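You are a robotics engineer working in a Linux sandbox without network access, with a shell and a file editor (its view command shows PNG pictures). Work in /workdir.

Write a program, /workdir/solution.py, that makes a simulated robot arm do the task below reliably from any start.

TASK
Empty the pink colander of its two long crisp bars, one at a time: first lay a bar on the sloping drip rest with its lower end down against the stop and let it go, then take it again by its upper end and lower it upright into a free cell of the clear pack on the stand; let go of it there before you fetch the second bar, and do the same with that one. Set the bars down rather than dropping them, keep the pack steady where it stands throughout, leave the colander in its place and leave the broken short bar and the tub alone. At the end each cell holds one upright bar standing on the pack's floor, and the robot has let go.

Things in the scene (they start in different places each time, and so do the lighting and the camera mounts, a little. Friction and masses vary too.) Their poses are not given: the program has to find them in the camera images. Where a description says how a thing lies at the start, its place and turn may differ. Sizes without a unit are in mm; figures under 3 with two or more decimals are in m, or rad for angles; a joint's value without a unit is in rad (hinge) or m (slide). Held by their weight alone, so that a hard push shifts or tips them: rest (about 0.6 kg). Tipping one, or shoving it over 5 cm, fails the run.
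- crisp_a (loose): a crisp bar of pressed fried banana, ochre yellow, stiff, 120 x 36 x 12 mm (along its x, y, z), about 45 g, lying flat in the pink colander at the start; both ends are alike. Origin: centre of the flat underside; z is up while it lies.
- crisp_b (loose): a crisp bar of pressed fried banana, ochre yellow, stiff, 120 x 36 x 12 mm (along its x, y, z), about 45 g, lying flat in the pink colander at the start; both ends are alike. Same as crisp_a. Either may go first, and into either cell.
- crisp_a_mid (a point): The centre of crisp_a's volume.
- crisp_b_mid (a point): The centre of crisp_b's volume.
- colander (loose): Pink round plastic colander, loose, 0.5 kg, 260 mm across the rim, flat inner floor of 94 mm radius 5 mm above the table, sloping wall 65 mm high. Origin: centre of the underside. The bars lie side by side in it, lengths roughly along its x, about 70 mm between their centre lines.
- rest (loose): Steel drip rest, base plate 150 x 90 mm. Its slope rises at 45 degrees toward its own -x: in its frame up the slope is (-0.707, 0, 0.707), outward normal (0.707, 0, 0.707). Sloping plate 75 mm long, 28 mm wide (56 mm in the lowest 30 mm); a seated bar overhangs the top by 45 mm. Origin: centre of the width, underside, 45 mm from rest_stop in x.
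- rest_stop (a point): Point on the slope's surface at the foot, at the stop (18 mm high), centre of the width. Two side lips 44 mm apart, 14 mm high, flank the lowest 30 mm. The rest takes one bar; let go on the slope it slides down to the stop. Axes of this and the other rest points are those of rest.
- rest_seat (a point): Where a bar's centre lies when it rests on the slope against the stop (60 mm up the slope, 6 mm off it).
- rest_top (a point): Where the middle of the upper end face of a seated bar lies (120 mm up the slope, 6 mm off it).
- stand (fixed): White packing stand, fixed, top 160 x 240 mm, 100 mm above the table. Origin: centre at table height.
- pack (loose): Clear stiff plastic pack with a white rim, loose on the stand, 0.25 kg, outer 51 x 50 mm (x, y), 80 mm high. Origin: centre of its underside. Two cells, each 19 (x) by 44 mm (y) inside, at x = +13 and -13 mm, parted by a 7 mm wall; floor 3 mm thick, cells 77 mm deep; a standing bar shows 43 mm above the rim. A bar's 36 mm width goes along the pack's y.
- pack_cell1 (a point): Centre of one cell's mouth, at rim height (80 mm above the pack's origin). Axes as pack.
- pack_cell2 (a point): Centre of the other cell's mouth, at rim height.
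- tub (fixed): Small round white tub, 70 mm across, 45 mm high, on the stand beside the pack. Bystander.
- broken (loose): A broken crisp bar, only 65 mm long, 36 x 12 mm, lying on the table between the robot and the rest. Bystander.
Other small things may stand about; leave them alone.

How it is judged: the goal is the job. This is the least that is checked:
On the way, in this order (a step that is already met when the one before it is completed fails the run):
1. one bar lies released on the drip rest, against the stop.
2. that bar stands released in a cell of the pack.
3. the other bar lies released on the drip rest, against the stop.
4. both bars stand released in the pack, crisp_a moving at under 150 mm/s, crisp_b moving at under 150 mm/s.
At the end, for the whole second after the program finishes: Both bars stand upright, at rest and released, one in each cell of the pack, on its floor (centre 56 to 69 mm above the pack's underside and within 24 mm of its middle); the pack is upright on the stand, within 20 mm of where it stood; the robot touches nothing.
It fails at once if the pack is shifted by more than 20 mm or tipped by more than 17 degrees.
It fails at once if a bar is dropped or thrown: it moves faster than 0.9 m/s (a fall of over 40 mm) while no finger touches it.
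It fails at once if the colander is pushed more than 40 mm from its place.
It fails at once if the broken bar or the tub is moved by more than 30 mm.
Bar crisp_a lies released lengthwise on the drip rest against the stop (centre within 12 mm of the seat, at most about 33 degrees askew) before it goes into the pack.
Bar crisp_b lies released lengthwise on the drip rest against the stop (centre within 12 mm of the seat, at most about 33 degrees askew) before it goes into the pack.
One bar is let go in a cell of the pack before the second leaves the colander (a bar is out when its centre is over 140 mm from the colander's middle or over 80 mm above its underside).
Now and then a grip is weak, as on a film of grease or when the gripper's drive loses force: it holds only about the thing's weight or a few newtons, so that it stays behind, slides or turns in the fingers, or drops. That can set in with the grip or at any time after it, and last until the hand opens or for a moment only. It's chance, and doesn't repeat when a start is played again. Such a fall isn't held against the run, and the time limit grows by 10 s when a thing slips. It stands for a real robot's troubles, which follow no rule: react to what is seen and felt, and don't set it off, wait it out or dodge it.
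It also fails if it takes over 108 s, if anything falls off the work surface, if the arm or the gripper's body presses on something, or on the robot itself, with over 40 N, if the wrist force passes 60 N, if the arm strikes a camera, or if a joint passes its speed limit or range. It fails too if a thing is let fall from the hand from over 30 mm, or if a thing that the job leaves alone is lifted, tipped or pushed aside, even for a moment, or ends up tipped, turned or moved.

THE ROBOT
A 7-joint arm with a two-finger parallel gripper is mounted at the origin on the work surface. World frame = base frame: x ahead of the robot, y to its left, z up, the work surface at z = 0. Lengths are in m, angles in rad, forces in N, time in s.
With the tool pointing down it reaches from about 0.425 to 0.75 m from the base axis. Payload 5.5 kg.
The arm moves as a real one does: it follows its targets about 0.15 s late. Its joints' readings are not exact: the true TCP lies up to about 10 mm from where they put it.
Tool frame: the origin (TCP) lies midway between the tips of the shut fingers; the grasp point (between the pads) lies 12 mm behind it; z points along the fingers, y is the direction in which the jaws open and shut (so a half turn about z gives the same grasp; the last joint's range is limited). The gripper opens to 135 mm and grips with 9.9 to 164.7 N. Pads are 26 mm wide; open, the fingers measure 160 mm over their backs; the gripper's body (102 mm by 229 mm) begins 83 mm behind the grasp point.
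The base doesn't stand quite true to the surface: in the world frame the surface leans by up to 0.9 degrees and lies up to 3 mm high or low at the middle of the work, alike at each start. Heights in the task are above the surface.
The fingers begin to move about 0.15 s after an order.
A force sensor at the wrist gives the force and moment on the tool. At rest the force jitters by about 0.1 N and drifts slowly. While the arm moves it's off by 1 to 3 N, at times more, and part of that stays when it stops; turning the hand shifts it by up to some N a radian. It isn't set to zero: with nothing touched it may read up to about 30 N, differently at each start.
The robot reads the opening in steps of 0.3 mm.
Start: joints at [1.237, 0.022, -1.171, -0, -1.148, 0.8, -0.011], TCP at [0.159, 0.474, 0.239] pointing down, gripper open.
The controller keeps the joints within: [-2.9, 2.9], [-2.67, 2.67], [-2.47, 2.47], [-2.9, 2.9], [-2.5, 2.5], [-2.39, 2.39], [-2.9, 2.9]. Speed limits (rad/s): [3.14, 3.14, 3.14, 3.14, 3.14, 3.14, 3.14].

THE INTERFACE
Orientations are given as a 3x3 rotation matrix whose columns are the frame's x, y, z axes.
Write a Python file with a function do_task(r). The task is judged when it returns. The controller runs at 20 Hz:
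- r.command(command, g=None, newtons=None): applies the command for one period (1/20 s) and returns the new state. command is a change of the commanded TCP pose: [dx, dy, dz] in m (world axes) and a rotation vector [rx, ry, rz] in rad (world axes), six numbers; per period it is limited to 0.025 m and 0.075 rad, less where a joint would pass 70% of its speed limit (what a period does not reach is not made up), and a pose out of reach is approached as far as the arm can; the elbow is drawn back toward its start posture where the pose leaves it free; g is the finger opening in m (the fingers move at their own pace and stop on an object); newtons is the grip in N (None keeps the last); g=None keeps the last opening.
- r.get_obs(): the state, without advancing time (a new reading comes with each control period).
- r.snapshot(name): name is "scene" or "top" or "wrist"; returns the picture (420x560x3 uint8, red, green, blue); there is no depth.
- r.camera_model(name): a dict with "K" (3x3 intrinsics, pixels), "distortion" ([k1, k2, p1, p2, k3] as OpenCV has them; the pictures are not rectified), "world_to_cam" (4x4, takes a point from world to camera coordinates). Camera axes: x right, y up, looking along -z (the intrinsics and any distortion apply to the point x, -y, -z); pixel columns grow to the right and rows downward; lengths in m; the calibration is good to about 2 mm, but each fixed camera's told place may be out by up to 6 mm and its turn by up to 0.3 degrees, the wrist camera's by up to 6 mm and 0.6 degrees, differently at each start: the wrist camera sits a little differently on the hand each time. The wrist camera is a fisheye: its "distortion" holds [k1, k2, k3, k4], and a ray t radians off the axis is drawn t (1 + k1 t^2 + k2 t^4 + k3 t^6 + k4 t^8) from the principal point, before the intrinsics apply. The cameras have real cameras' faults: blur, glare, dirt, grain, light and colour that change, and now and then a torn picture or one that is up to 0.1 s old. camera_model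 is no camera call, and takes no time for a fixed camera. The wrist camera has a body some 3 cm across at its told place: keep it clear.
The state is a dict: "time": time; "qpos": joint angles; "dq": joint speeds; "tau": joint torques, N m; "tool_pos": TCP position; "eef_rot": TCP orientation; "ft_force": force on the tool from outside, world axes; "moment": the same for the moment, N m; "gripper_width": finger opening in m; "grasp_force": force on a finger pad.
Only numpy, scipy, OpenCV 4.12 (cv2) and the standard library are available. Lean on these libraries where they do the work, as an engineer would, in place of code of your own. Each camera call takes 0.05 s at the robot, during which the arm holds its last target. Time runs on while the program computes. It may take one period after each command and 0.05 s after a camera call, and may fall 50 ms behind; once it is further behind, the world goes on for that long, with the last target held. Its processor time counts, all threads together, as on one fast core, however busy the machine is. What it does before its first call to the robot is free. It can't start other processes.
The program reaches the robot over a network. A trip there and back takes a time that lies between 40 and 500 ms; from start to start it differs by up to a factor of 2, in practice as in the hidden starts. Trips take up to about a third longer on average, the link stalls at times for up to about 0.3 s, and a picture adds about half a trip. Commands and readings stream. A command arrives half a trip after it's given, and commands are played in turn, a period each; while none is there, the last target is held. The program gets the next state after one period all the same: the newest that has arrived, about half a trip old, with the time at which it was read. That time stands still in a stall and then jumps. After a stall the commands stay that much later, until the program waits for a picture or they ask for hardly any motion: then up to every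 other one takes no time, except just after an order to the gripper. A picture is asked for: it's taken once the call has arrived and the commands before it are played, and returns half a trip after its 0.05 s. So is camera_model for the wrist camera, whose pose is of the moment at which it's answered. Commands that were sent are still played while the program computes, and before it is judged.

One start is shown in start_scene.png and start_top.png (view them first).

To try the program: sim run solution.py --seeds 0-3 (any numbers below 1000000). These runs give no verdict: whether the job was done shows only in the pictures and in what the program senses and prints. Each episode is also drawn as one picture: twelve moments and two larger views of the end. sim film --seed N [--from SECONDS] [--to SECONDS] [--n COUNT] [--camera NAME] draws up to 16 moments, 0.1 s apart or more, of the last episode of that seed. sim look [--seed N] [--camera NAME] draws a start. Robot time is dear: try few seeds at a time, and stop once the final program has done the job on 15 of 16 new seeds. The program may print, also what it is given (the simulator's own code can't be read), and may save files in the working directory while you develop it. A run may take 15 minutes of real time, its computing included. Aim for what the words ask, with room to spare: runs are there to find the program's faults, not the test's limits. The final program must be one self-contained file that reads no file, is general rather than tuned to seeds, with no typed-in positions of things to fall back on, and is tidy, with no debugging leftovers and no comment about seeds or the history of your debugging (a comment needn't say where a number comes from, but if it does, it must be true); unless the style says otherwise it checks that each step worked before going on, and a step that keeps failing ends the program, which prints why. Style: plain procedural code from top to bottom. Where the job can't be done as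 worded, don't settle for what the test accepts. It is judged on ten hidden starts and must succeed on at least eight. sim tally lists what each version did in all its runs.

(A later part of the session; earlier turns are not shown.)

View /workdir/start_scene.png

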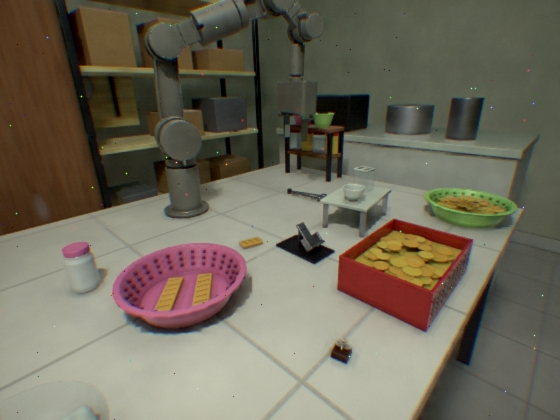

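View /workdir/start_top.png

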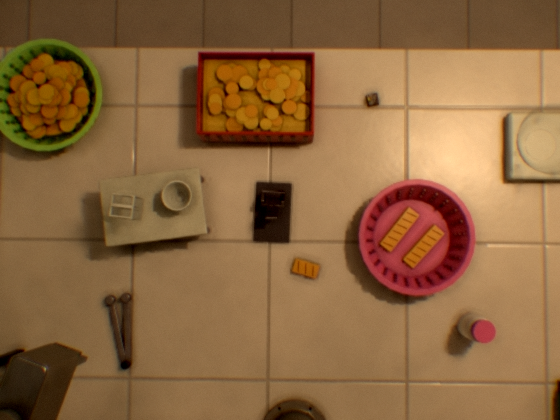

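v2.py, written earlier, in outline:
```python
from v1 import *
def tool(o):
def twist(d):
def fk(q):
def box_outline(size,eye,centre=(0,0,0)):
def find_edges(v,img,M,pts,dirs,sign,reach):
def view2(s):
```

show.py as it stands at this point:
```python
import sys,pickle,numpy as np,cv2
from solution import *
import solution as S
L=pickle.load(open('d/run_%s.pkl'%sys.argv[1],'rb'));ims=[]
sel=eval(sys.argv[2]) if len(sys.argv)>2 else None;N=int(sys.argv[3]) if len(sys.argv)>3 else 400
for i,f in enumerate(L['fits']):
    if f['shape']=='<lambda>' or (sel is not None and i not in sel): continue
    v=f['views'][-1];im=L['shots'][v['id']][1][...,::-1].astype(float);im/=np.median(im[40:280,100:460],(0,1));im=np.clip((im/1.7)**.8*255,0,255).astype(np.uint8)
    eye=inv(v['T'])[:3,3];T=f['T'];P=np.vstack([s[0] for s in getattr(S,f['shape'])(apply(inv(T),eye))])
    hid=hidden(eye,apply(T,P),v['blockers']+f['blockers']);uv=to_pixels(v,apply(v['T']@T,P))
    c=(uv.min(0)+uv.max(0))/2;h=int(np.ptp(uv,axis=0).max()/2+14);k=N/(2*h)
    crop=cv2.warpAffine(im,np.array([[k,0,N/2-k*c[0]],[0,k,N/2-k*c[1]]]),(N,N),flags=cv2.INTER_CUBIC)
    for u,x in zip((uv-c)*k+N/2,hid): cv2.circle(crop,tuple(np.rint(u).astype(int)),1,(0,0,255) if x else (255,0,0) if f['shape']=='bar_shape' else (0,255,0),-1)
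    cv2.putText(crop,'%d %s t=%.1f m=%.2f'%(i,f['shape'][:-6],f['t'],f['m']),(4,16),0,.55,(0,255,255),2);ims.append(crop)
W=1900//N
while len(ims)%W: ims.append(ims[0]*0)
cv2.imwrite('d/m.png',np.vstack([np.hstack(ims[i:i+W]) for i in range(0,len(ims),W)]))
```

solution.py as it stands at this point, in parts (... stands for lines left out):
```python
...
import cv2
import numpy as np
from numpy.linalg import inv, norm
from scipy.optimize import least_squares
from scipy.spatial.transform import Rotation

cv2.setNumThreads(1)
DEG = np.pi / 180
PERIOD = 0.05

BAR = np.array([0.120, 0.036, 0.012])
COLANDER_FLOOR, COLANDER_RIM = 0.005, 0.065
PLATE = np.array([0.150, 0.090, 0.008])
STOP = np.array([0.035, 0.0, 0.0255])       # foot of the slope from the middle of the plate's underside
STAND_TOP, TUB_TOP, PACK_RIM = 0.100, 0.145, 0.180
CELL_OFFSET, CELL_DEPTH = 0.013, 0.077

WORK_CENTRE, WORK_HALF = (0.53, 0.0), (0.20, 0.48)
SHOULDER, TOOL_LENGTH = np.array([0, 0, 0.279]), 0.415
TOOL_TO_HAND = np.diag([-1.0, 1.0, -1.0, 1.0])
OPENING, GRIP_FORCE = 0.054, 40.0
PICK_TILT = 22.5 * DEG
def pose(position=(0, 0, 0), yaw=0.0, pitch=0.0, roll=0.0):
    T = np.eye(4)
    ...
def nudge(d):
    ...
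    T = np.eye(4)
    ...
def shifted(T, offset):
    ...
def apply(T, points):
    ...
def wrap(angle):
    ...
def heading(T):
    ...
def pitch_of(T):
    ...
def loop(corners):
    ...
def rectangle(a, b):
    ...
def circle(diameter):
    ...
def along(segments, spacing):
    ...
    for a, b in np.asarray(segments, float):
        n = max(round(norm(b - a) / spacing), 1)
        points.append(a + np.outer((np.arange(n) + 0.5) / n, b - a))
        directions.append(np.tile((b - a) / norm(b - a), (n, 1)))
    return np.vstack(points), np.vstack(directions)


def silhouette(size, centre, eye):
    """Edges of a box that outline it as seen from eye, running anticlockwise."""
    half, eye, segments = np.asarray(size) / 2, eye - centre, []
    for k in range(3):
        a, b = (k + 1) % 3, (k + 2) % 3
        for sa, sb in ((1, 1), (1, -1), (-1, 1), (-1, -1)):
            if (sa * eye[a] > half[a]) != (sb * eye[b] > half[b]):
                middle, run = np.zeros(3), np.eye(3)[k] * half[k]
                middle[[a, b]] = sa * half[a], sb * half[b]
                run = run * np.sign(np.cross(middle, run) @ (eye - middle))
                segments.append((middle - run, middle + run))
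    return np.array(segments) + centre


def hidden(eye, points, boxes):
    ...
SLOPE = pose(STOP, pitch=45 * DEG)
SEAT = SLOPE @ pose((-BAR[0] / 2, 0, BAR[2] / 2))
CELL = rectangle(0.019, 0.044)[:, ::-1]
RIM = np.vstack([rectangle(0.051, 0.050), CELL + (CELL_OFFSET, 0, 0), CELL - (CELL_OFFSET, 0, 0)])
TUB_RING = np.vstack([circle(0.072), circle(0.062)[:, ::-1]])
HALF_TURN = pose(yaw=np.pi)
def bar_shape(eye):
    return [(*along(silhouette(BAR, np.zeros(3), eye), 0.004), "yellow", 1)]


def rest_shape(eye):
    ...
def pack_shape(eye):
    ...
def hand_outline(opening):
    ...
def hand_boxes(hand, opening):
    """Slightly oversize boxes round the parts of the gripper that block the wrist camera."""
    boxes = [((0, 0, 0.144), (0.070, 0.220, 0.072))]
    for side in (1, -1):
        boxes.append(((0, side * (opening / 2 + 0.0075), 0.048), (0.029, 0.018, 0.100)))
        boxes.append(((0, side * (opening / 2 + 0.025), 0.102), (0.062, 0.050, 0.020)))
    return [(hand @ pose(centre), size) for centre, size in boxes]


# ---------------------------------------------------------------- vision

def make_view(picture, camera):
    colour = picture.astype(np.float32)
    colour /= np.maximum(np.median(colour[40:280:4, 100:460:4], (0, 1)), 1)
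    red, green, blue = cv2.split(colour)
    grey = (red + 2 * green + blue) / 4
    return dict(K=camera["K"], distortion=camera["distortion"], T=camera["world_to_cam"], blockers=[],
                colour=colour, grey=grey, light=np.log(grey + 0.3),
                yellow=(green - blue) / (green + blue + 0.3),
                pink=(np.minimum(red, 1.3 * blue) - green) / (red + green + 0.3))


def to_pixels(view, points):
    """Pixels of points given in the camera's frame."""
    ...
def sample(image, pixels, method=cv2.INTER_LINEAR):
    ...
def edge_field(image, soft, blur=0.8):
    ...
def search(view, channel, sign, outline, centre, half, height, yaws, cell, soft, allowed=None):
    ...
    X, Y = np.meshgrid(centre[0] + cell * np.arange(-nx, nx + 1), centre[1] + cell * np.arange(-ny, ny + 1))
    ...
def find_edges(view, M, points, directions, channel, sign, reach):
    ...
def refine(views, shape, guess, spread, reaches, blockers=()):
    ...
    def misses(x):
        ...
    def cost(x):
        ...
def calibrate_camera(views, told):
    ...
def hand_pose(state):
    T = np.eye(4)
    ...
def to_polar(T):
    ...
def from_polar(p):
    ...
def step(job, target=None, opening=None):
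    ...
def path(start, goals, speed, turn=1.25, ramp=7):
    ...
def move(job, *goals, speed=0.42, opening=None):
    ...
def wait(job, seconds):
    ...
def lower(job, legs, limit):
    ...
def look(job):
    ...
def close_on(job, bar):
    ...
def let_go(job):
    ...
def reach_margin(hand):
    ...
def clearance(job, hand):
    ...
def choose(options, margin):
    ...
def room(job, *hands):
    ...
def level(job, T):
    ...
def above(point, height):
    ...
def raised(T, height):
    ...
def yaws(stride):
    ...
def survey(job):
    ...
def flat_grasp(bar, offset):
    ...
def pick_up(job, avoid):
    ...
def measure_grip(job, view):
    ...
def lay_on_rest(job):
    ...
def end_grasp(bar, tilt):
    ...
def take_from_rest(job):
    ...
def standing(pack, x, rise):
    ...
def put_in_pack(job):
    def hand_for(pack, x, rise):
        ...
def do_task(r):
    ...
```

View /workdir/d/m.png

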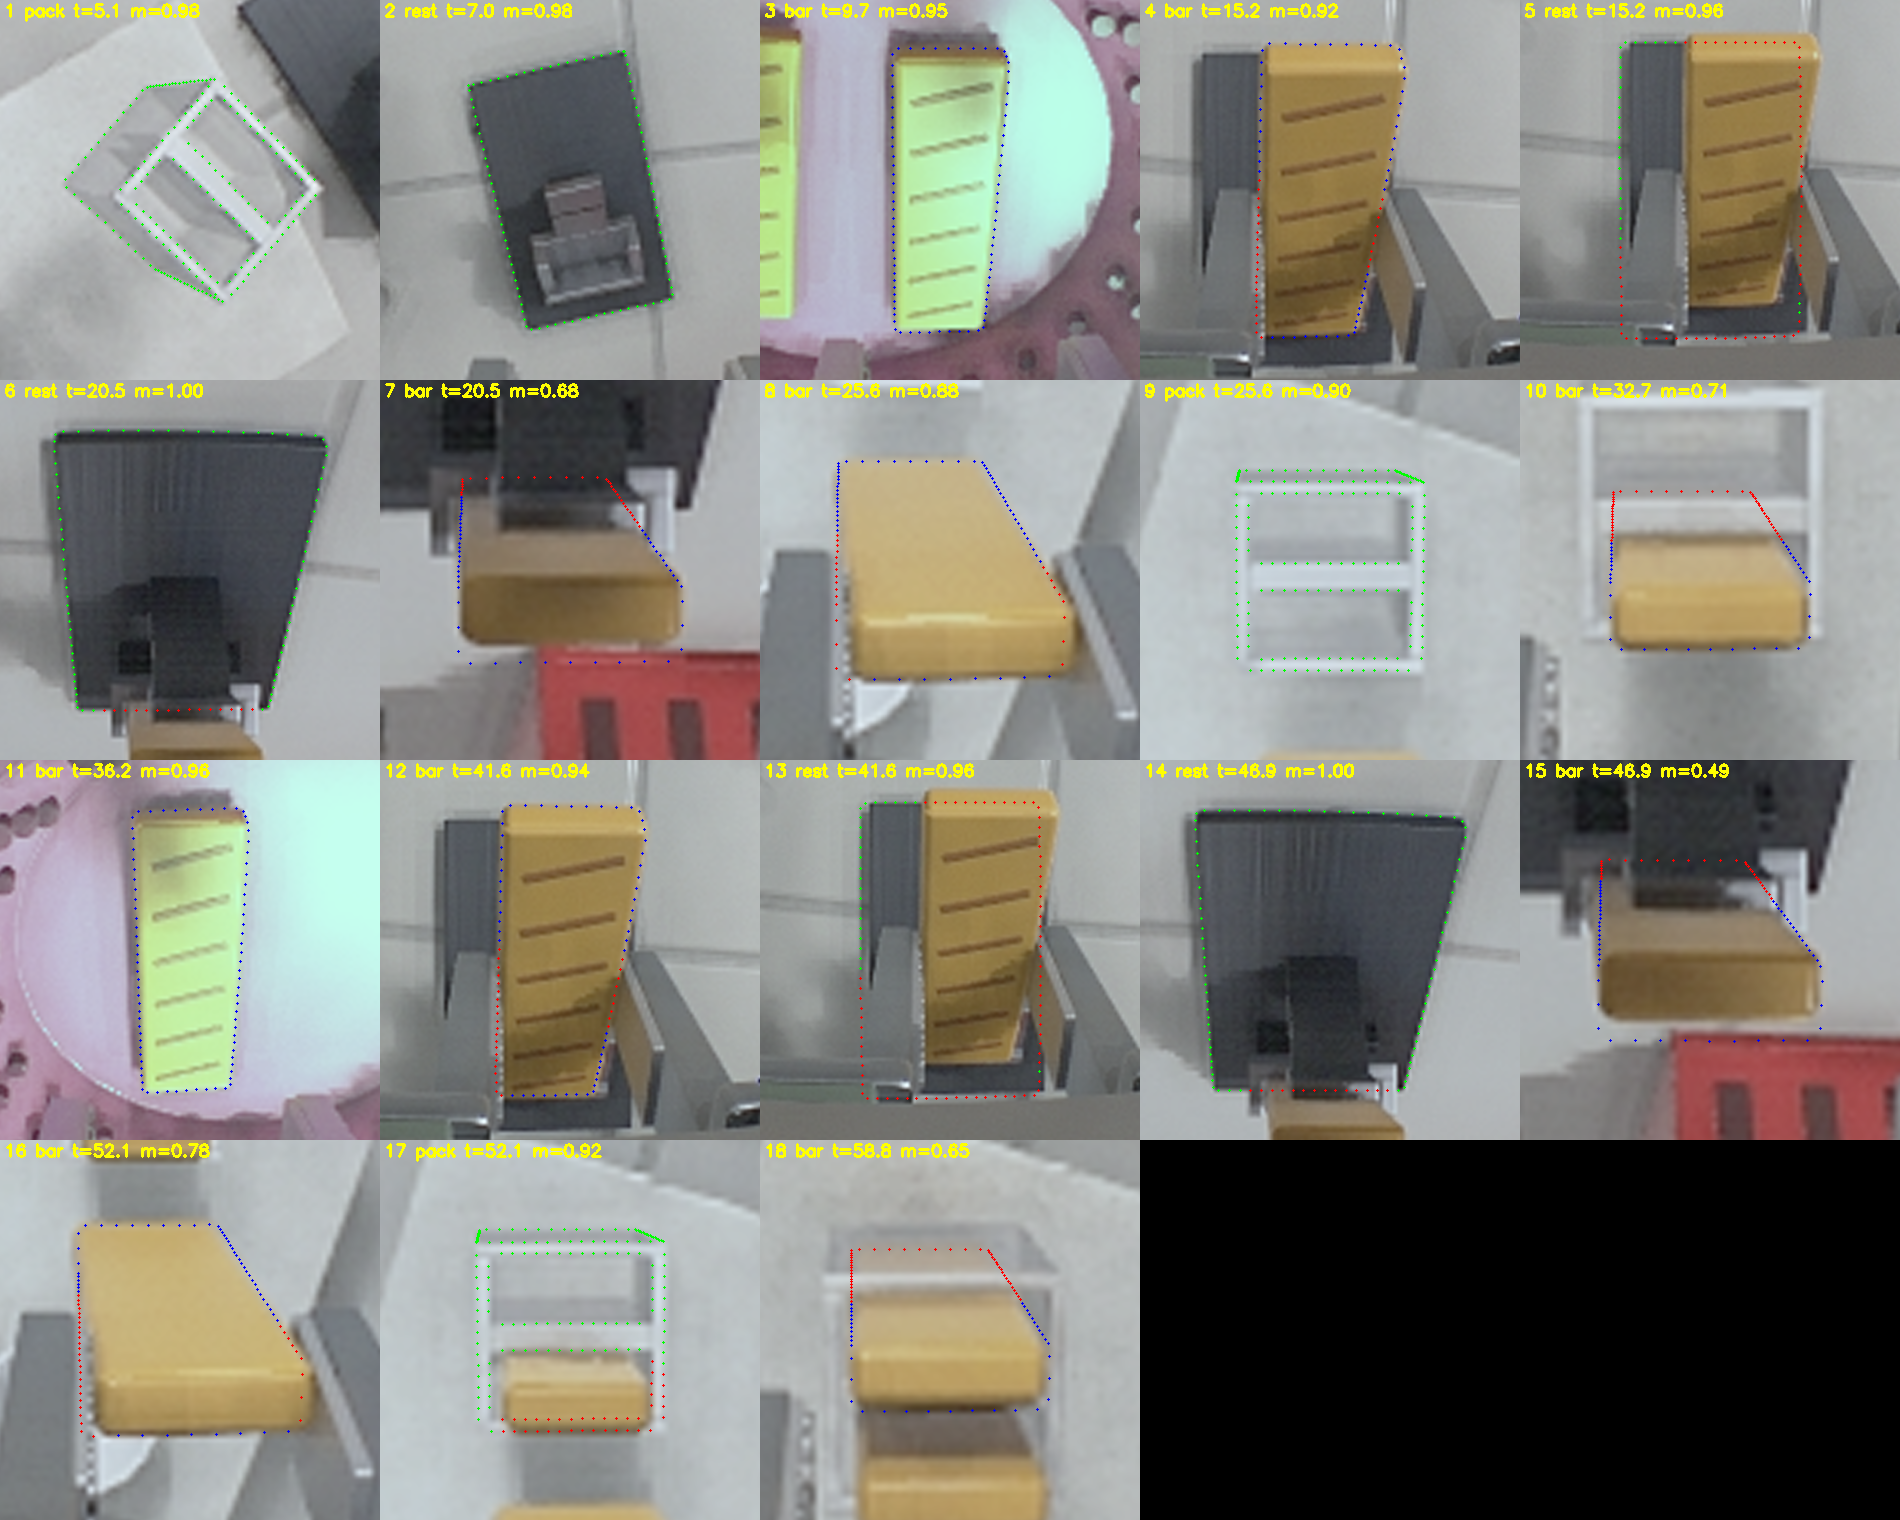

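```bash
cd /workdir; cat > tr.py <<'E'
import sys,pickle,numpy as np,cv2
L=pickle.load(open('d/run_%s.pkl'%sys.argv[1],'rb'))
np.set_printoptions(precision=1,suppress=True,linewidth=170,floatmode='fixed')
if len(sys.argv)>2:
  for a,b in eval(sys.argv[2]):
    print('--')
    for c,g,o in L['steps']:
        if a<=o['time']<=b: print('%.2f'%o['time'],c[:3]*1e3,g,o['tool_pos']*1e3,o['ft_force'],'w%.1f gf%.1f'%(o['gripper_width']*1e3,o['grasp_force']),np.round(o['moment'],2).tolist())
else:
    t=np.array([s[2]['time'] for s in L['steps']]);W=1900;im=np.full((900,W,3),255,np.uint8);k=(W-20)/t[-1]
    def pl(y,y0,sc,col): cv2.polylines(im,[np.c_[t*k+10,y0-y*sc].astype(np.int32)],False,col,1,cv2.LINE_AA)
    for s in range(0,int(t[-1]),2): cv2.line(im,(int(s*k+10),0),(int(s*k+10),900),(225,)*3);cv2.putText(im,str(s),(int(s*k+10),12),0,.4,0)
    for y in range(0,900,50): cv2.line(im,(0,y),(W,y),(235,)*3)
    F=np.array([s[2]['ft_force'] for s in L['steps']]);F-=np.median(F,0)
    pl(F[:,2],300,10,(255,0,0));pl(F[:,0],400,10,(0,0,255));pl(F[:,1],500,10,(0,150,0))
    pl(np.array([s[2]['tool_pos'][2] for s in L['steps']]),890,1000,(0,0,0));pl(np.array([s[2]['gripper_width'] for s in L['steps']]),890,1000,(200,0,200));pl(np.array([s[2]['grasp_force'] for s in L['steps']]),890,2,(0,150,255))
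    cv2.imwrite('d/m2.png',im)
    Q=np.array([s[2]['qpos'] for s in L['steps']]);print(np.round(Q.min(0),2).tolist(),np.round(Q.max(0),2).tolist())
E
python3 tr.py 0; python3 tr.py 0 "[(11.0,12.4),(17.2,18.6),(37.2,39),(56.2,57.8)]"; python3 -c "
import pickle,numpy as np
L=pickle.load(open('d/run_0.pkl','rb'))
for n,im,o in L['shots']:
    m=np.median(im[20:280:4,40:520:4],(0,1));b=np.median(im[340:410,200:400],(0,1));print(n,round(o['time'],1),m,(m/m[1]).round(2),(b/b[1]).round(2))"
```

View /workdir/d/m2.png

```text
[-0.58, -0.69, -2.21, -0.1, -1.15, -0.0, -1.53] [1.24, 0.76, -0.51, 0.42, -0.86, 1.38, 0.84]
--
11.03 [0.0 0.0 0.0] None [453.3 292.3  13.5] [  5.9  13.2 -21.7] w54.1 gf0.0 [-0.47, -0.04, 0.04]
11.08 [0.0 0.0 0.0] None [453.3 292.2  12.2] [  5.8  13.3 -22.3] w54.1 gf0.0 [-0.48, -0.04, 0.05]
11.13 [0.0 0.0 0.0] None [453.3 292.2  11.4] [  5.6  13.2 -21.9] w54.1 gf0.0 [-0.48, -0.04, 0.05]
11.17 [0.0 0.0 0.0] None [453.3 292.1  11.1] [  5.4  13.6 -22.0] w54.1 gf0.0 [-0.48, -0.04, 0.05]
11.22 [0.0 0.0 0.0] 0.0 [453.3 292.2  10.8] [  5.1  13.4 -19.3] w54.1 gf1.2 [-0.3, 0.03, 0.09]
11.28 [0.0 0.0 0.0] None [453.3 292.1  10.8] [  4.7  13.1 -18.7] w54.1 gf1.5 [-0.29, 0.11, 0.12]
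11.33 [0.0 0.0 0.0] None [453.4 292.2  10.8] [  4.4  13.0 -18.1] w54.1 gf1.8 [-0.28, 0.15, 0.14]
11.37 [0.0 0.0 0.0] None [453.4 292.2  10.7] [  4.2  13.0 -17.7] w54.1 gf2.0 [-0.26, 0.17, 0.15]
11.43 [0.0 0.0 0.0] None [453.4 292.2  10.7] [  4.0  12.9 -17.1] w54.1 gf2.4 [-0.22, 0.23, 0.18]
11.47 [0.0 0.0 0.0] None [453.4 292.2  10.7] [  3.8  12.8 -16.7] w54.1 gf2.6 [-0.2, 0.27, 0.19]
11.53 [0.0 0.0 0.0] None [453.4 292.2  10.7] [  3.4  12.6 -15.8] w54.1 gf2.9 [-0.18, 0.32, 0.21]
11.58 [0.0 0.0 0.0] None [454.0 292.2  10.7] [  8.0  14.2 -18.8] w49.6 gf1.7 [-0.1, -0.66, -0.14]
11.63 [0.0 0.0 0.0] None [454.3 292.2  10.8] [  7.5  13.7 -19.6] w41.6 gf1.1 [-0.25, -0.53, -0.11]
11.68 [0.0 0.0 0.0] None [454.2 292.2  10.7] [  3.5  12.7 -17.0] w35.5 gf41.2 [-0.16, 0.12, 0.14]
11.73 [0.0 0.0 0.0] None [454.2 292.2  10.7] [  5.2  13.4 -18.3] w35.5 gf41.3 [-0.2, 0.04, 0.09]
11.78 [0.0 0.0 0.0] None [454.2 292.3  10.7] [  5.3  13.4 -18.4] w35.5 gf41.2 [-0.2, 0.04, 0.09]
11.83 [0.0 0.0 0.7] None [454.2 292.3  10.7] [  5.2  13.4 -18.4] w35.5 gf41.2 [-0.21, 0.04, 0.09]
11.88 [0.0 0.0 1.4] None [454.2 292.2  10.7] [  5.1  13.4 -18.4] w35.5 gf41.2 [-0.21, 0.04, 0.09]
11.93 [0.0 0.0 2.1] None [454.2 292.3  10.7] [  6.2  12.4 -12.4] w35.5 gf41.4 [0.08, -0.15, 0.01]
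11.98 [0.0 0.0 2.7] None [454.2 292.2  10.7] [  6.2  12.4 -12.3] w35.5 gf41.4 [0.09, -0.15, 0.02]
12.03 [0.0 0.0 2.7] None [454.2 292.2  10.7] [  6.2  12.3 -12.4] w35.5 gf41.4 [0.09, -0.14, 0.02]
12.08 [0.0 0.0 2.7] None [454.2 292.2  10.7] [  6.1  12.4 -12.3] w35.5 gf41.4 [0.09, -0.15, 0.01]
12.13 [0.0 0.0 2.7] None [454.2 292.2  10.7] [  6.1  12.4 -12.4] w35.5 gf41.4 [0.09, -0.15, 0.02]
12.18 [0.0 0.0 2.0] None [454.2 292.2  10.7] [  6.1  12.5 -12.3] w35.5 gf41.4 [0.09, -0.15, 0.02]
12.22 [0.0 0.0 1.2] None [454.2 292.2  10.7] [  6.0  12.5 -12.4] w35.5 gf41.4 [0.08, -0.15, 0.01]
12.27 [0.0 0.0 0.5] None [454.2 292.2  10.7] [  6.1  12.3 -12.4] w35.5 gf41.4 [0.09, -0.15, 0.02]
12.33 [0.0 0.0 3.0] None [454.1 292.2  10.9] [  7.0  13.8 -22.7] w35.5 gf40.0 [-0.49, -0.23, -0.02]
12.38 [0.0 0.0 6.0] None [453.1 292.3  12.0] [  5.8  13.6 -23.7] w35.5 gf40.0 [-0.56, -0.08, 0.04]
--
17.23 [ 0.0  0.0 -0.4] None [574.3 -67.0  75.0] [  8.8  12.4 -24.0] w35.5 gf40.0 [0.96, -1.3, -0.17]
17.28 [ 0.0  0.0 -0.3] None [574.2 -67.0  74.6] [  8.7  12.6 -24.0] w35.5 gf40.0 [0.96, -1.3, -0.16]
17.33 [ 0.0  0.0 -0.2] None [574.2 -67.0  74.2] [  8.8  12.5 -24.1] w35.5 gf40.0 [0.96, -1.3, -0.17]
17.38 [ 0.0  0.0 -0.1] None [574.3 -67.0  73.9] [  8.8  12.4 -24.2] w35.5 gf40.0 [0.96, -1.3, -0.17]
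17.43 [0.0 0.0 0.0] None [574.3 -66.9  73.4] [  8.8  11.7 -24.5] w35.5 gf40.0 [0.73, -1.35, -0.09]
17.48 [0.0 0.0 0.0] None [574.3 -66.9  73.0] [  9.0  11.4 -24.6] w35.5 gf40.0 [0.68, -1.36, -0.06]
17.52 [0.0 0.0 0.0] None [574.4 -66.9  72.6] [  8.8  11.5 -24.6] w35.5 gf40.0 [0.68, -1.36, -0.07]
17.58 [0.0 0.0 0.0] None [574.3 -67.0  72.2] [  8.8  11.5 -24.4] w35.5 gf40.0 [0.73, -1.35, -0.09]
17.63 [0.0 0.0 0.0] None [574.3 -67.0  71.8] [  8.8  11.8 -24.5] w35.5 gf40.0 [0.74, -1.35, -0.09]
17.68 [0.0 0.0 0.0] None [574.2 -67.0  71.6] [  8.5  12.0 -24.4] w35.5 gf40.0 [0.82, -1.34, -0.12]
17.73 [0.0 0.0 0.0] 0.054 [574.2 -67.0  71.4] [  8.7  12.0 -24.4] w35.5 gf40.0 [0.82, -1.33, -0.13]
17.77 [0.0 0.0 0.0] None [574.2 -67.0  71.3] [  8.7  12.0 -24.3] w35.5 gf40.0 [0.83, -1.33, -0.12]
17.82 [0.0 0.0 0.0] None [574.2 -67.0  71.3] [  8.8  11.9 -24.2] w35.5 gf40.0 [0.83, -1.33, -0.13]
17.88 [0.0 0.0 0.0] None [574.2 -67.0  71.2] [  8.7  12.0 -24.3] w35.5 gf40.0 [0.84, -1.33, -0.13]
17.93 [0.0 0.0 0.0] None [574.2 -67.0  71.2] [  8.7  12.1 -24.2] w35.5 gf40.0 [0.84, -1.32, -0.13]
17.98 [0.0 0.0 0.0] None [574.2 -67.0  71.2] [  8.6  12.1 -24.3] w35.5 gf40.0 [0.85, -1.32, -0.13]
18.03 [0.0 0.0 0.0] None [574.2 -67.0  71.2] [  8.6  12.2 -24.1] w35.5 gf40.0 [0.89, -1.31, -0.16]
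18.07 [0.0 0.0 0.0] None [574.3 -67.0  71.2] [  8.9  11.4 -23.9] w39.0 gf0.0 [0.67, -1.32, -0.07]
18.13 [0.0 0.0 0.0] None [574.3 -67.0  71.2] [  8.7  11.4 -23.9] w47.7 gf0.0 [0.67, -1.31, -0.07]
18.18 [-0.0  0.0  3.0] 0.064 [574.3 -67.0  71.2] [  8.9  11.4 -24.1] w51.4 gf0.0 [0.67, -1.32, -0.07]
18.23 [-0.1 -0.0  3.7] 0.064 [574.3 -67.0  71.2] [  8.8  11.3 -23.9] w53.3 gf0.0 [0.67, -1.32, -0.07]
18.28 [-0.3 -0.0  3.9] 0.064 [574.3 -67.0  71.2] [  8.9  11.4 -24.0] w53.8 gf0.0 [0.67, -1.32, -0.07]
18.32 [-0.4 -0.0  4.1] 0.064 [574.4 -67.0  71.2] [  8.8  11.4 -23.9] w53.8 gf0.0 [0.68, -1.32, -0.08]
18.38 [-0.5 -0.1  4.3] 0.064 [574.4 -67.0  71.2] [  8.9  11.5 -24.0] w54.1 gf0.0 [0.67, -1.32, -0.06]
18.43 [-0.7 -0.1  4.5] 0.064 [574.4 -67.0  71.2] [  8.8  11.4 -24.0] w54.1 gf0.0 [0.67, -1.32, -0.08]
18.48 [-0.8 -0.1  4.8] 0.064 [574.4 -67.0  71.2] [  8.8  11.4 -24.0] w54.1 gf0.0 [0.68, -1.32, -0.07]
18.53 [-1.0 -0.1  2.0] 0.064 [573.9 -67.0  71.7] [  7.8  11.5 -25.2] w58.3 gf0.0 [0.71, -1.27, -0.08]
18.58 [-1.0 -0.1  1.4] 0.064 [574.1 -67.1  74.0] [  9.4  12.4 -25.1] w62.0 gf0.0 [0.75, -1.43, -0.09]
--
37.23 [ 0.0  0.0 -1.5] None [516.0 288.6  22.4] [  6.0  13.4 -21.5] w54.1 gf0.0 [-0.46, 0.04, 0.07]
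37.28 [ 0.0  0.0 -1.5] None [516.2 288.5  21.2] [  6.2  13.3 -21.7] w54.1 gf0.0 [-0.44, 0.04, 0.07]
37.33 [ 0.0  0.0 -1.0] None [516.3 288.5  20.2] [  6.3  13.5 -21.3] w54.1 gf0.0 [-0.44, 0.04, 0.06]
37.38 [ 0.0  0.0 -0.5] None [516.4 288.3  18.6] [  6.2  13.3 -21.2] w54.1 gf0.0 [-0.45, 0.04, 0.07]
37.42 [ 0.0  0.0 -0.0] None [516.4 288.2  17.3] [  6.3  13.5 -21.6] w54.1 gf0.0 [-0.45, 0.04, 0.06]
37.48 [0.0 0.0 0.0] None [516.3 288.0  15.5] [  5.9  13.2 -21.8] w54.1 gf0.0 [-0.45, 0.05, 0.07]
37.53 [0.0 0.0 0.0] None [516.3 287.9  14.0] [  6.0  13.3 -21.9] w54.1 gf0.0 [-0.45, 0.04, 0.07]
37.58 [0.0 0.0 0.0] None [516.3 287.8  12.5] [  6.1  13.5 -22.2] w54.1 gf0.0 [-0.46, 0.05, 0.07]
37.63 [0.0 0.0 0.0] None [516.4 287.7  11.4] [  3.4  12.8 -10.7] w54.1 gf5.9 [0.33, 0.25, 0.26]
37.68 [ 0.0 -0.2  1.1] None [516.4 287.7  11.3] [ 1.1 12.3 -4.8] w54.1 gf8.4 [0.65, 0.76, 0.42]
37.73 [0.0 0.0 0.0] 0.0 [516.5 287.7  11.2] [ 1.2 12.9 -3.8] w54.1 gf8.9 [0.87, 0.74, 0.43]
37.78 [0.0 0.0 0.0] None [516.6 287.8  11.2] [ 1.2 13.3 -3.4] w54.1 gf9.1 [1.0, 0.77, 0.44]
37.83 [0.0 0.0 0.0] None [516.7 287.8  11.2] [ 1.0 13.5 -2.8] w54.1 gf9.4 [1.07, 0.8, 0.47]
37.88 [0.0 0.0 0.0] None [516.8 287.8  11.2] [ 0.8 13.5 -2.5] w54.1 gf9.5 [1.11, 0.83, 0.47]
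37.93 [0.0 0.0 0.0] None [516.8 287.8  11.2] [ 1.0 13.4 -2.7] w54.1 gf9.4 [1.09, 0.8, 0.46]
37.98 [0.0 0.0 0.0] None [516.8 287.7  11.2] [ 1.1 13.4 -2.7] w54.1 gf9.4 [1.09, 0.8, 0.46]
38.03 [0.0 0.0 0.0] None [516.8 287.8  11.2] [ 1.1 13.5 -2.8] w54.1 gf9.4 [1.09, 0.8, 0.46]
38.08 [0.0 0.0 0.0] None [518.0 287.8  11.3] [ 9.6 13.2 -9.1] w49.8 gf6.1 [0.46, -0.93, -0.22]
38.13 [0.0 0.0 0.0] None [518.8 287.8  11.4] [  8.3  13.4 -11.4] w41.6 gf5.1 [0.37, -0.61, -0.12]
38.18 [0.0 0.0 0.0] None [518.6 287.8  11.4] [ 4.0 12.6 -8.2] w35.5 gf49.9 [0.45, 0.28, 0.18]
38.23 [0.0 0.0 0.0] None [518.6 287.9  11.4] [ 4.1 12.8 -8.3] w35.5 gf49.9 [0.55, 0.4, 0.24]
38.27 [0.0 0.0 0.0] None [518.6 287.8  11.4] [ 4.1 12.8 -8.4] w35.5 gf49.9 [0.53, 0.4, 0.24]
38.33 [-0.0  0.0  0.7] None [518.6 287.8  11.4] [ 4.3 12.8 -8.4] w35.5 gf49.9 [0.52, 0.4, 0.24]
38.38 [-0.0  0.0  1.4] None [518.7 287.8  11.4] [ 4.2 12.7 -8.4] w35.5 gf49.9 [0.52, 0.4, 0.23]
38.43 [-0.0  0.0  2.1] None [518.6 287.8  11.4] [ 4.2 12.8 -8.2] w35.5 gf49.9 [0.53, 0.4, 0.23]
38.48 [-0.0  0.0  2.7] None [518.6 287.8  11.4] [ 4.2 12.9 -8.4] w35.5 gf49.9 [0.53, 0.4, 0.23]
38.53 [-0.0  0.0  2.7] None [518.6 287.8  11.4] [ 4.1 12.9 -8.3] w35.5 gf49.9 [0.52, 0.4, 0.23]
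38.58 [-0.0  0.0  2.7] None [518.6 287.8  11.4] [ 4.2 12.8 -8.3] w35.5 gf49.9 [0.54, 0.4, 0.23]
38.62 [-0.0  0.0  2.7] None [518.6 287.8  11.4] [ 4.2 12.7 -8.4] w35.5 gf49.9 [0.53, 0.39, 0.23]
38.68 [-0.0  0.0  1.9] None [518.6 287.8  11.4] [ 4.2 12.8 -8.3] w35.5 gf49.9 [0.53, 0.4, 0.23]
38.73 [-0.0  0.0  1.2] None [518.7 287.8  11.4] [ 4.1 12.9 -8.3] w35.5 gf49.9 [0.53, 0.4, 0.23]
38.78 [-0.0  0.0  0.5] None [518.6 287.8  11.4] [ 4.3 12.8 -8.3] w35.5 gf49.9 [0.53, 0.39, 0.25]
38.83 [-0.0 -0.0  3.0] None [518.5 287.9  11.5] [  6.1  15.0 -18.9] w35.5 gf43.2 [0.13, 0.04, 0.11]
38.88 [0.0 0.0 6.0] None [517.7 287.8  12.2] [  6.2  13.4 -23.1] w35.5 gf40.0 [-0.56, 0.01, 0.04]
38.93 [0.0 0.0 9.0] None [516.1 287.9  14.8] [  6.0  14.1 -22.6] w35.5 gf40.0 [-0.46, 0.1, 0.08]
38.98 [ 0.0  0.0 12.0] None [515.5 287.8  17.4] [  6.0  14.0 -22.2] w35.5 gf40.0 [-0.49, 0.09, 0.09]
--
56.23 [ 0.0 -0.0 -0.4] None [ 528.6 -213.8  206.3] [  7.5   7.9 -23.7] w35.8 gf39.5 [-0.13, -0.57, -0.13]
56.27 [ 0.0 -0.0 -0.4] None [ 528.6 -213.8  205.9] [  7.6   8.0 -24.0] w35.8 gf39.5 [-0.13, -0.57, -0.13]
56.32 [ 0.0 -0.0 -0.4] None [ 528.6 -213.8  205.6] [  7.6   8.3 -24.0] w35.8 gf39.5 [-0.13, -0.57, -0.13]
56.36 [ 0.0 -0.0 -0.4] None [ 528.6 -213.8  205.2] [  7.8   8.1 -23.7] w35.8 gf39.5 [-0.14, -0.57, -0.14]
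56.42 [ 0.0 -0.0 -0.4] None [ 528.6 -213.8  204.7] [  7.8   8.1 -23.7] w35.8 gf39.5 [-0.13, -0.56, -0.14]
56.48 [ 0.0 -0.0 -0.4] None [ 528.6 -213.8  204.3] [  7.6   8.0 -23.6] w35.8 gf39.5 [-0.14, -0.57, -0.13]
56.52 [ 0.0 -0.0 -0.4] None [ 528.6 -213.8  203.9] [  7.8   8.0 -23.5] w35.8 gf39.5 [-0.13, -0.57, -0.13]
56.58 [ 0.0 -0.0 -0.4] None [ 528.6 -213.9  203.4] [  7.9   8.0 -23.6] w35.8 gf39.5 [-0.13, -0.56, -0.13]
56.62 [ 0.0 -0.0 -0.4] None [ 528.6 -213.9  203.1] [  7.8   8.2 -23.7] w35.8 gf39.5 [-0.13, -0.56, -0.14]
56.67 [ 0.0 -0.0 -0.4] None [ 528.7 -213.9  202.7] [  7.8   8.3 -23.6] w35.8 gf39.5 [-0.13, -0.56, -0.13]
56.73 [ 0.0 -0.0 -0.4] None [ 528.7 -213.9  202.2] [  7.7   8.0 -23.4] w35.8 gf39.5 [-0.13, -0.57, -0.13]
56.77 [ 0.0 -0.0 -0.4] None [ 528.7 -213.9  201.7] [  7.8   7.9 -23.4] w35.8 gf39.5 [-0.12, -0.57, -0.13]
56.82 [ 0.0 -0.0 -0.4] None [ 528.7 -213.9  201.4] [  7.6   8.0 -23.5] w35.8 gf39.5 [-0.12, -0.57, -0.13]
56.88 [ 0.0 -0.0 -0.3] None [ 528.7 -213.9  200.9] [  7.5   8.3 -23.4] w35.8 gf39.5 [-0.13, -0.56, -0.13]
56.92 [ 0.0 -0.0 -0.1] None [ 528.7 -213.9  200.6] [  6.7   8.0 -15.9] w35.8 gf39.5 [0.16, -0.28, -0.09]
56.98 [ 0.2 -0.1  1.5] None [ 528.8 -213.9  200.5] [  6.0   7.8 -10.3] w35.8 gf39.6 [0.36, -0.05, -0.06]
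57.02 [0.0 0.0 0.0] 0.054 [ 528.8 -213.9  200.5] [ 5.4  7.7 -5.7] w35.8 gf39.6 [0.51, 0.16, -0.04]
57.08 [0.0 0.0 0.0] None [ 528.8 -213.9  200.4] [4.7 7.5 0.5] w35.8 gf39.6 [0.73, 0.43, 0.0]
57.12 [0.0 0.0 0.0] None [ 528.8 -213.9  200.4] [4.1 7.4 4.0] w35.8 gf39.6 [0.85, 0.6, 0.03]
57.17 [0.0 0.0 0.0] None [ 528.8 -213.9  200.4] [3.9 7.1 6.9] w35.8 gf39.6 [0.94, 0.74, 0.04]
57.22 [0.0 0.0 0.0] None [ 528.7 -213.9  200.3] [4.0 7.2 7.4] w35.8 gf39.6 [0.99, 0.63, 0.03]
57.27 [0.0 0.0 0.0] None [ 528.7 -213.9  200.3] [4.2 7.2 7.3] w35.8 gf39.6 [0.99, 0.57, 0.02]
57.31 [0.0 0.0 0.0] None [ 528.7 -213.9  200.3] [4.6 7.1 7.6] w35.8 gf39.6 [1.01, 0.48, 0.01]
57.38 [0.0 0.0 0.0] None [ 528.5 -213.8  200.1] [  7.4   7.9 -22.9] w40.3 gf0.0 [-0.11, -0.55, -0.13]
57.42 [0.0 0.0 0.0] None [ 528.3 -213.6  200.0] [  7.2   8.3 -24.5] w48.0 gf0.0 [-0.11, -0.5, -0.13]
57.47 [-0.0  0.0  1.4] None [ 528.2 -213.6  200.0] [  7.7   8.2 -24.3] w51.4 gf0.0 [-0.11, -0.55, -0.12]
57.52 [-0.1  0.1  2.9] None [ 528.1 -213.5  200.0] [  7.8   8.2 -23.9] w53.3 gf0.0 [-0.12, -0.55, -0.13]
57.58 [-0.1  0.1  4.3] None [ 527.9 -213.5  200.0] [  7.9   8.2 -23.0] w53.8 gf0.0 [-0.11, -0.56, -0.13]
57.62 [-0.1  0.1  5.7] None [ 528.2 -213.6  199.6] [  7.5   8.0 -23.4] w53.8 gf0.0 [-0.12, -0.57, -0.13]
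57.67 [-0.1  0.2  7.1] None [ 528.3 -213.7  199.1] [  7.4   8.0 -23.2] w54.1 gf0.0 [-0.12, -0.58, -0.14]
57.72 [-0.2  0.2  8.6] None [ 528.2 -213.6  198.6] [  7.5   8.1 -23.3] w54.1 gf0.0 [-0.12, -0.58, -0.13]
57.77 [-0.2  0.2 10.0] None [ 528.2 -213.6  198.4] [  6.9   8.5 -24.0] w54.1 gf0.0 [-0.09, -0.5, -0.12]
top 0.4 [122. 106.  83.] [1.15 1.   0.78] [1.06 1.   0.85]
wrist 1.1 [189. 166. 161.] [1.14 1.   0.97] [1.11 1.   0.91]
wrist 5.1 [166. 153. 145.] [1.08 1.   0.95] [1.1  1.   0.94]
wrist 7.0 [182. 165. 159.] [1.1  1.   0.96] [1.11 1.   0.94]
wrist 9.7 [211. 155. 163.] [1.36 1.   1.05] [1.17 1.   0.92]
wrist 15.2 [172. 157. 153.] [1.1  1.   0.97] [1.1  1.   0.93]
wrist 20.5 [211. 197. 189.] [1.07 1.   0.96] [1.1  1.   0.92]
wrist 25.6 [167. 152. 144.] [1.1  1.   0.95] [1.09 1.   0.94]
wrist 32.7 [172. 157. 147.] [1.1  1.   0.94] [1.09 1.   0.94]
wrist 36.2 [203. 153. 158.] [1.33 1.   1.03] [1.2  1.   0.94]
wrist 41.6 [173. 154. 150.] [1.12 1.   0.97] [1.1  1.   0.94]
wrist 46.9 [212. 197. 190.] [1.08 1.   0.96] [1.09 1.   0.91]
wrist 52.1 [168. 152. 144.] [1.11 1.   0.95] [1.09 1.   0.94]
wrist 58.8 [173. 156. 148.] [1.11 1.   0.95] [1.09 1.   0.94]
```

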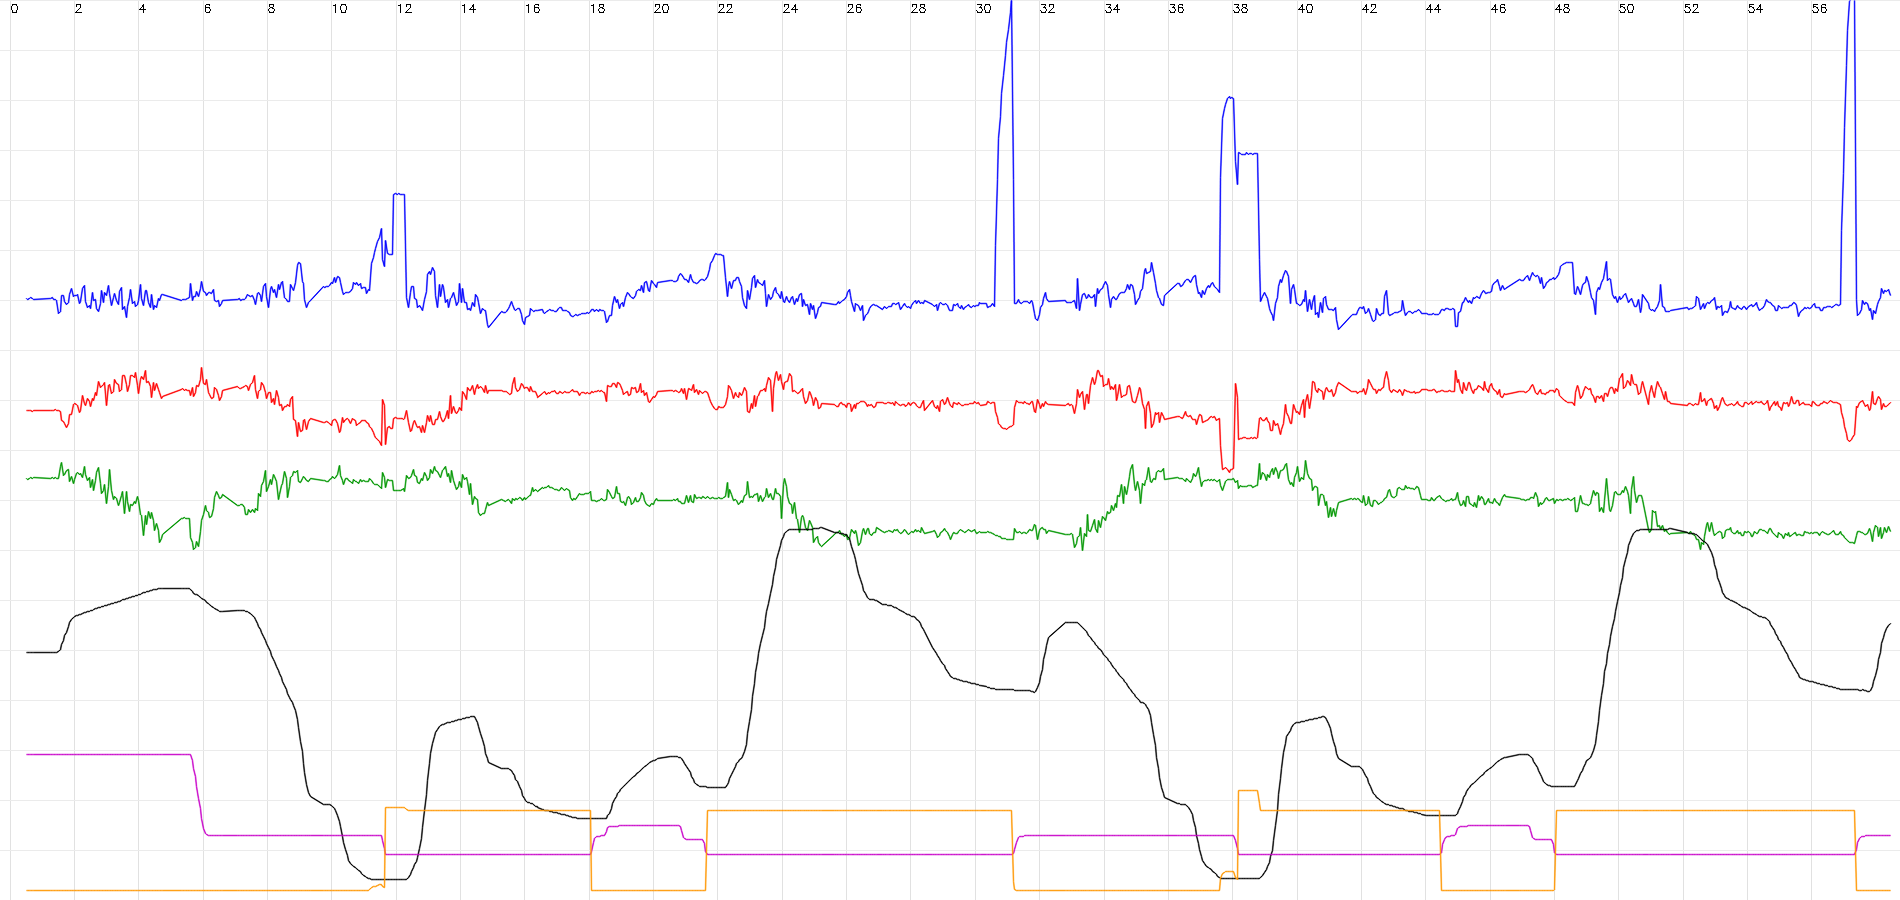

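```bash
cd /workdir; python3 - <<'E'
s=open('solution.py').read()
s=s.replace('''def silhouette(size, centre, eye):
    """Edges of a box that outline it as seen from eye, running anticlockwise."""
    half, eye, segments = np.asarray(size) / 2, eye - centre, []''','''def silhouette(size, centre, eye, rounding=0.0):
    """Edges of a (rounded) box that outline it as seen from eye, running anticlockwise."""
    half, eye, segments = np.asarray(size) / 2 - rounding, eye - centre, []''')
s=s.replace('''                segments.append((middle - run, middle + run))
''','''                outward = np.cross(run, eye - middle)
                middle += rounding * outward / norm(outward)
                segments.append((middle - run, middle + run))
''')
s=s.replace("silhouette(BAR, np.zeros(3), eye), 0.004)","silhouette(BAR, np.zeros(3), eye, BAR_ROUNDING), 0.004)")
s=s.replace("BAR = np.array([0.120, 0.036, 0.012])\n","BAR, BAR_ROUNDING = np.array([0.120, 0.036, 0.012]), 0.003\n")
s=s.replace('''def make_view(picture, camera):
    colour = picture.astype(np.float32)
    colour /= np.maximum(np.median(colour[40:280:4, 100:460:4], (0, 1)), 1)
''','''def make_view(picture, camera):
    """The picture's channels, balanced so that the grey surroundings come out at 1."""
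    colour = picture.astype(np.float32)
    pixels = colour[20:280:4, 60:500:4].reshape(-1, 3) + 1
    tint = np.log(pixels / pixels[:, 1:2])
    greyest = tint[np.argsort(abs(tint[:, 0] + tint[:, 2]))[:len(tint) // 2]]
    colour /= np.exp(np.median(greyest, 0)) * np.median(pixels[:, 1])
''')
s=s.replace("(opening / 2 + 0.0075), 0.048), (0.029, 0.018, 0.100)","(opening / 2 + 0.0085), 0.049), (0.028, 0.016, 0.100)")
open('solution.py','w').write(s)
E
cat > off.py <<'E'
import sys,pickle,numpy as np,cv2
from solution import *
import solution as S
np.set_printoptions(precision=2,suppress=True,linewidth=170)
def load(s): return pickle.load(open('d/run_%s.pkl'%s,'rb'))
def getview(L,f,k=-1):
    v=dict(f['views'][k]);w=make_view(L['shots'][v['id']][1],dict(K=v['K'],distortion=v['distortion'],world_to_cam=v['T']));w.update(v)
    if 'hand' in v: w['blockers']=hand_boxes(v['hand'],v['opening'])
    return w
def rel(A,B):
    D=inv(A)@B;return np.r_[D[:3,3]*1e3,Rotation.from_matrix(D[:3,:3]).as_rotvec()/DEG]
E
cat > t6.py <<'E'
from off import *
L=load(0)
for ch in ['a','lin','c1','colour']:
  for r in (0,.002,.003,.004):
    S.BAR_ROUNDING=r;out=[]
    for i in (3,11,4,12,8,16,7,15):
        f=L['fits'][i];v=getview(L,f);R,G,B=cv2.split(v['colour'])
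        if ch=='lin': v['yellow']=(G-B)/2
        if ch=='c1': v['yellow']=(G-B)/(G+B+1.0)*1.4
        sh=bar_shape if ch!='colour' else lambda eye:[(*bar_shape(eye)[0][:2],'colour',0)]
        sp=f['spread'] if i in(3,11) else (6,1,6,1,3,1) if i not in(7,15) else (3,3,3,1,.3,3)
        T,m=refine([v],sh,f['guess'],sp,(5,3,1.5),f['blockers'])
        if i in(3,11): out.append('z %.1f'%(T[2,3]*1e3))
        elif i in(7,15): out.append(str(rel(f['guess'],T)[[0,2]]))
        else: out.append(str(rel(v['hand'],T)[[0,1,2,4]]))
        out[-1]+=' %.2f'%m
    print(ch,r,' | '.join(out))
E
python3 t6.py
```

```text
a 0 z 9.9 0.96 | z 8.8 0.96 | [-0.67  0.49 -4.55 20.1 ] 0.92 | [-1.41  0.88 -5.14 21.15] 0.91 | [  8.69   0.27 -45.4   81.23] 0.96 | [  8.06  -0.45 -44.73  80.83] 0.88 | [0.61 1.77] 0.70 | [0.33 2.66] 0.69
a 0.002 z 12.1 0.99 | z 11.5 0.96 | [-1.92  0.48 -1.99 19.91] 0.89 | [-2.65  0.85 -2.54 20.85] 0.89 | [  6.41   0.22 -40.58  81.3 ] 0.99 | [  6.14  -0.48 -41.32  81.34] 0.92 | [ 2.31 -1.05] 0.81 | [1.76 0.76] 0.82
a 0.003 z 13.0 0.99 | z 12.7 0.99 | [-2.62  0.5  -0.74 19.94] 0.89 | [-3.29  0.83 -1.14 20.73] 0.89 | [  5.32   0.17 -38.29  81.33] 0.99 | [  5.03  -0.51 -39.13  81.47] 0.89 | [ 2.1  -0.82] 0.98 | [ 2.36 -1.02] 0.88
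a 0.004 z 14.1 0.97 | z 13.0 0.97 | [-3.46  0.61 -0.04 20.5 ] 0.85 | [-3.84  0.84  0.01 20.56] 0.87 | [  4.37   0.13 -36.24  81.39] 0.94 | [  3.93  -0.45 -36.74  81.49] 0.94 | [ 1.13 -0.96] 1.00 | [ 1.81 -0.97] 1.00
lin 0 z 7.5 0.99 | z 7.2 1.00 | [-2.44  0.48 -1.24 21.92] 0.86 | [-2.78  0.6  -1.25 21.83] 0.88 | [  8.32   0.18 -45.1   81.23] 0.91 | [  6.94  -0.65 -43.44  80.88] 0.87 | [0.51 0.87] 0.69 | [0.37 1.72] 0.69
lin 0.002 z 10.1 1.00 | z 9.8 1.00 | [-3.63  0.47  1.18 21.57] 0.86 | [-4.04  0.55  1.36 21.54] 0.87 | [  6.02   0.17 -40.15  81.27] 1.00 | [  5.77  -0.4  -40.88  81.14] 0.94 | [ 1.74 -0.92] 0.98 | [ 1.88 -0.88] 0.93
lin 0.003 z 11.3 1.00 | z 11.0 1.00 | [-4.25  0.44  2.47 21.44] 0.84 | [-4.64  0.54  2.61 21.4 ] 0.89 | [  4.88   0.14 -37.73  81.29] 1.00 | [  4.68  -0.4  -38.54  81.17] 0.94 | [ 1.14 -1.01] 0.98 | [ 1.14 -0.98] 1.00
lin 0.004 z 12.5 1.00 | z 12.1 0.99 | [-4.85  0.42  3.72 21.32] 0.83 | [-5.25  0.55  3.89 21.3 ] 0.85 | [  3.76   0.11 -35.35  81.3 ] 1.00 | [  3.64  -0.36 -36.26  81.19] 0.98 | [ 0.05 -1.22] 1.00 | [ 0.01 -1.19] 1.00
c1 0 z 9.5 0.96 | z 8.5 0.96 | [-1.24  0.54 -4.06 20.95] 0.91 | [-1.67  0.83 -4.35 21.25] 0.90 | [  8.69   0.25 -45.54  81.27] 0.93 | [  7.48  -0.63 -44.31  81.08] 0.92 | [0.61 1.61] 0.67 | [0.34 2.4 ] 0.71
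c1 0.002 z 11.8 1.00 | z 11.1 0.97 | [-2.48  0.54 -1.55 20.73] 0.90 | [-2.91  0.77 -1.7  20.93] 0.87 | [  6.35   0.21 -40.54  81.3 ] 0.99 | [  6.08  -0.48 -41.3   81.32] 0.94 | [ 2.25 -1.  ] 0.88 | [ 2.14 -1.26] 0.73
c1 0.003 z 13.0 1.00 | z 12.3 0.99 | [-3.09  0.52 -0.2  20.54] 0.87 | [-3.55  0.78 -0.35 20.83] 0.85 | [  5.18   0.16 -38.07  81.31] 0.99 | [  4.87  -0.5  -38.84  81.39] 0.89 | [ 1.91 -0.84] 0.98 | [ 2.17 -0.92] 0.98
c1 0.004 z 13.6 0.96 | z 12.6 0.97 | [-3.75  0.5   1.16 20.47] 0.84 | [-4.12  0.77  0.84 20.66] 0.85 | [  4.31   0.12 -36.19  81.4 ] 0.97 | [  3.78  -0.45 -36.44  81.4 ] 0.94 | [ 0.84 -1.03] 1.00 | [ 1.32 -1.01] 1.00
colour 0 z 15.8 0.80 | z 21.4 0.67 | [-3.4   0.17  1.25 22.46] 0.82 | [-3.5   0.29  0.85 21.79] 0.89 | [  6.61  -0.49 -40.99  81.19] 0.98 | [  6.17  -1.15 -41.28  80.98] 0.97 | [ 2.29 -0.2 ] 0.76 | [3.65 1.2 ] 0.89
colour 0.002 z 5.9 0.82 | z 23.6 0.68 | [-4.57  0.16  3.59 22.13] 0.83 | [-4.67  0.28  3.15 21.43] 0.85 | [  4.    -0.65 -35.43  81.17] 0.97 | [  3.7   -1.25 -35.99  81.01] 0.98 | [ 0.73 -0.32] 0.86 | [-0.25  0.08] 0.93
colour 0.003 z 7.2 0.84 | z 8.0 0.89 | [-4.95  0.07  4.33 21.81] 0.81 | [-5.27  0.27  4.42 21.29] 0.85 | [  2.79  -0.7  -32.86  81.17] 0.97 | [  2.4   -1.33 -33.18  80.98] 0.98 | [ 0.74 -1.03] 0.84 | [ 0.82 -0.93] 0.86
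colour 0.004 z 8.4 0.83 | z 8.7 0.96 | [-5.69  0.02  5.86 21.74] 0.84 | [-5.77  0.26  5.45 21.1 ] 0.83 | [  1.56  -0.75 -30.27  81.17] 0.97 | [  1.18  -1.36 -30.58  80.96] 1.00 | [-0.91 -1.45] 0.85 | [-0.32 -1.47] 0.93
```

```bash
cd /workdir; cat > t7.py <<'E'
from v2 import *
import pickle
log,shots=pickle.load(open('d/p1.pkl','rb'));D={s[0]+s[1]:mkview(s[2],s[3]) for s in shots}
def tri(obs): 
    s=least_squares(lambda p:np.concatenate([project(D[k],p)-uv for k,uv in obs]),[.5,0,.1]);return s.x,s.fun
print('cap',tri([('starttop',(491,316)),('startscene',(49,250)),('packwrist',(167,98)),('pack2wrist',(139,83))]))
print('crate',tri([('starttop',(299,137)),('startscene',(340,257))]))
E
python3 t7.py; sim film --seed 0 --from 11.5 --to 21.7 --n 4 --camera scene
```

```text
cap (array([ 0.3131, -0.4821,  0.1149]), array([ 2.7738, -4.0134,  1.9637,  1.1839, -0.5326, -4.6398,  0.454 , -0.2111]))
crate (array([ 0.7329, -0.0413,  0.0738]), array([ 0.4968,  0.7015,  0.7844, -0.0927]))
picture: /workdir/pics/part_0_0.png
```

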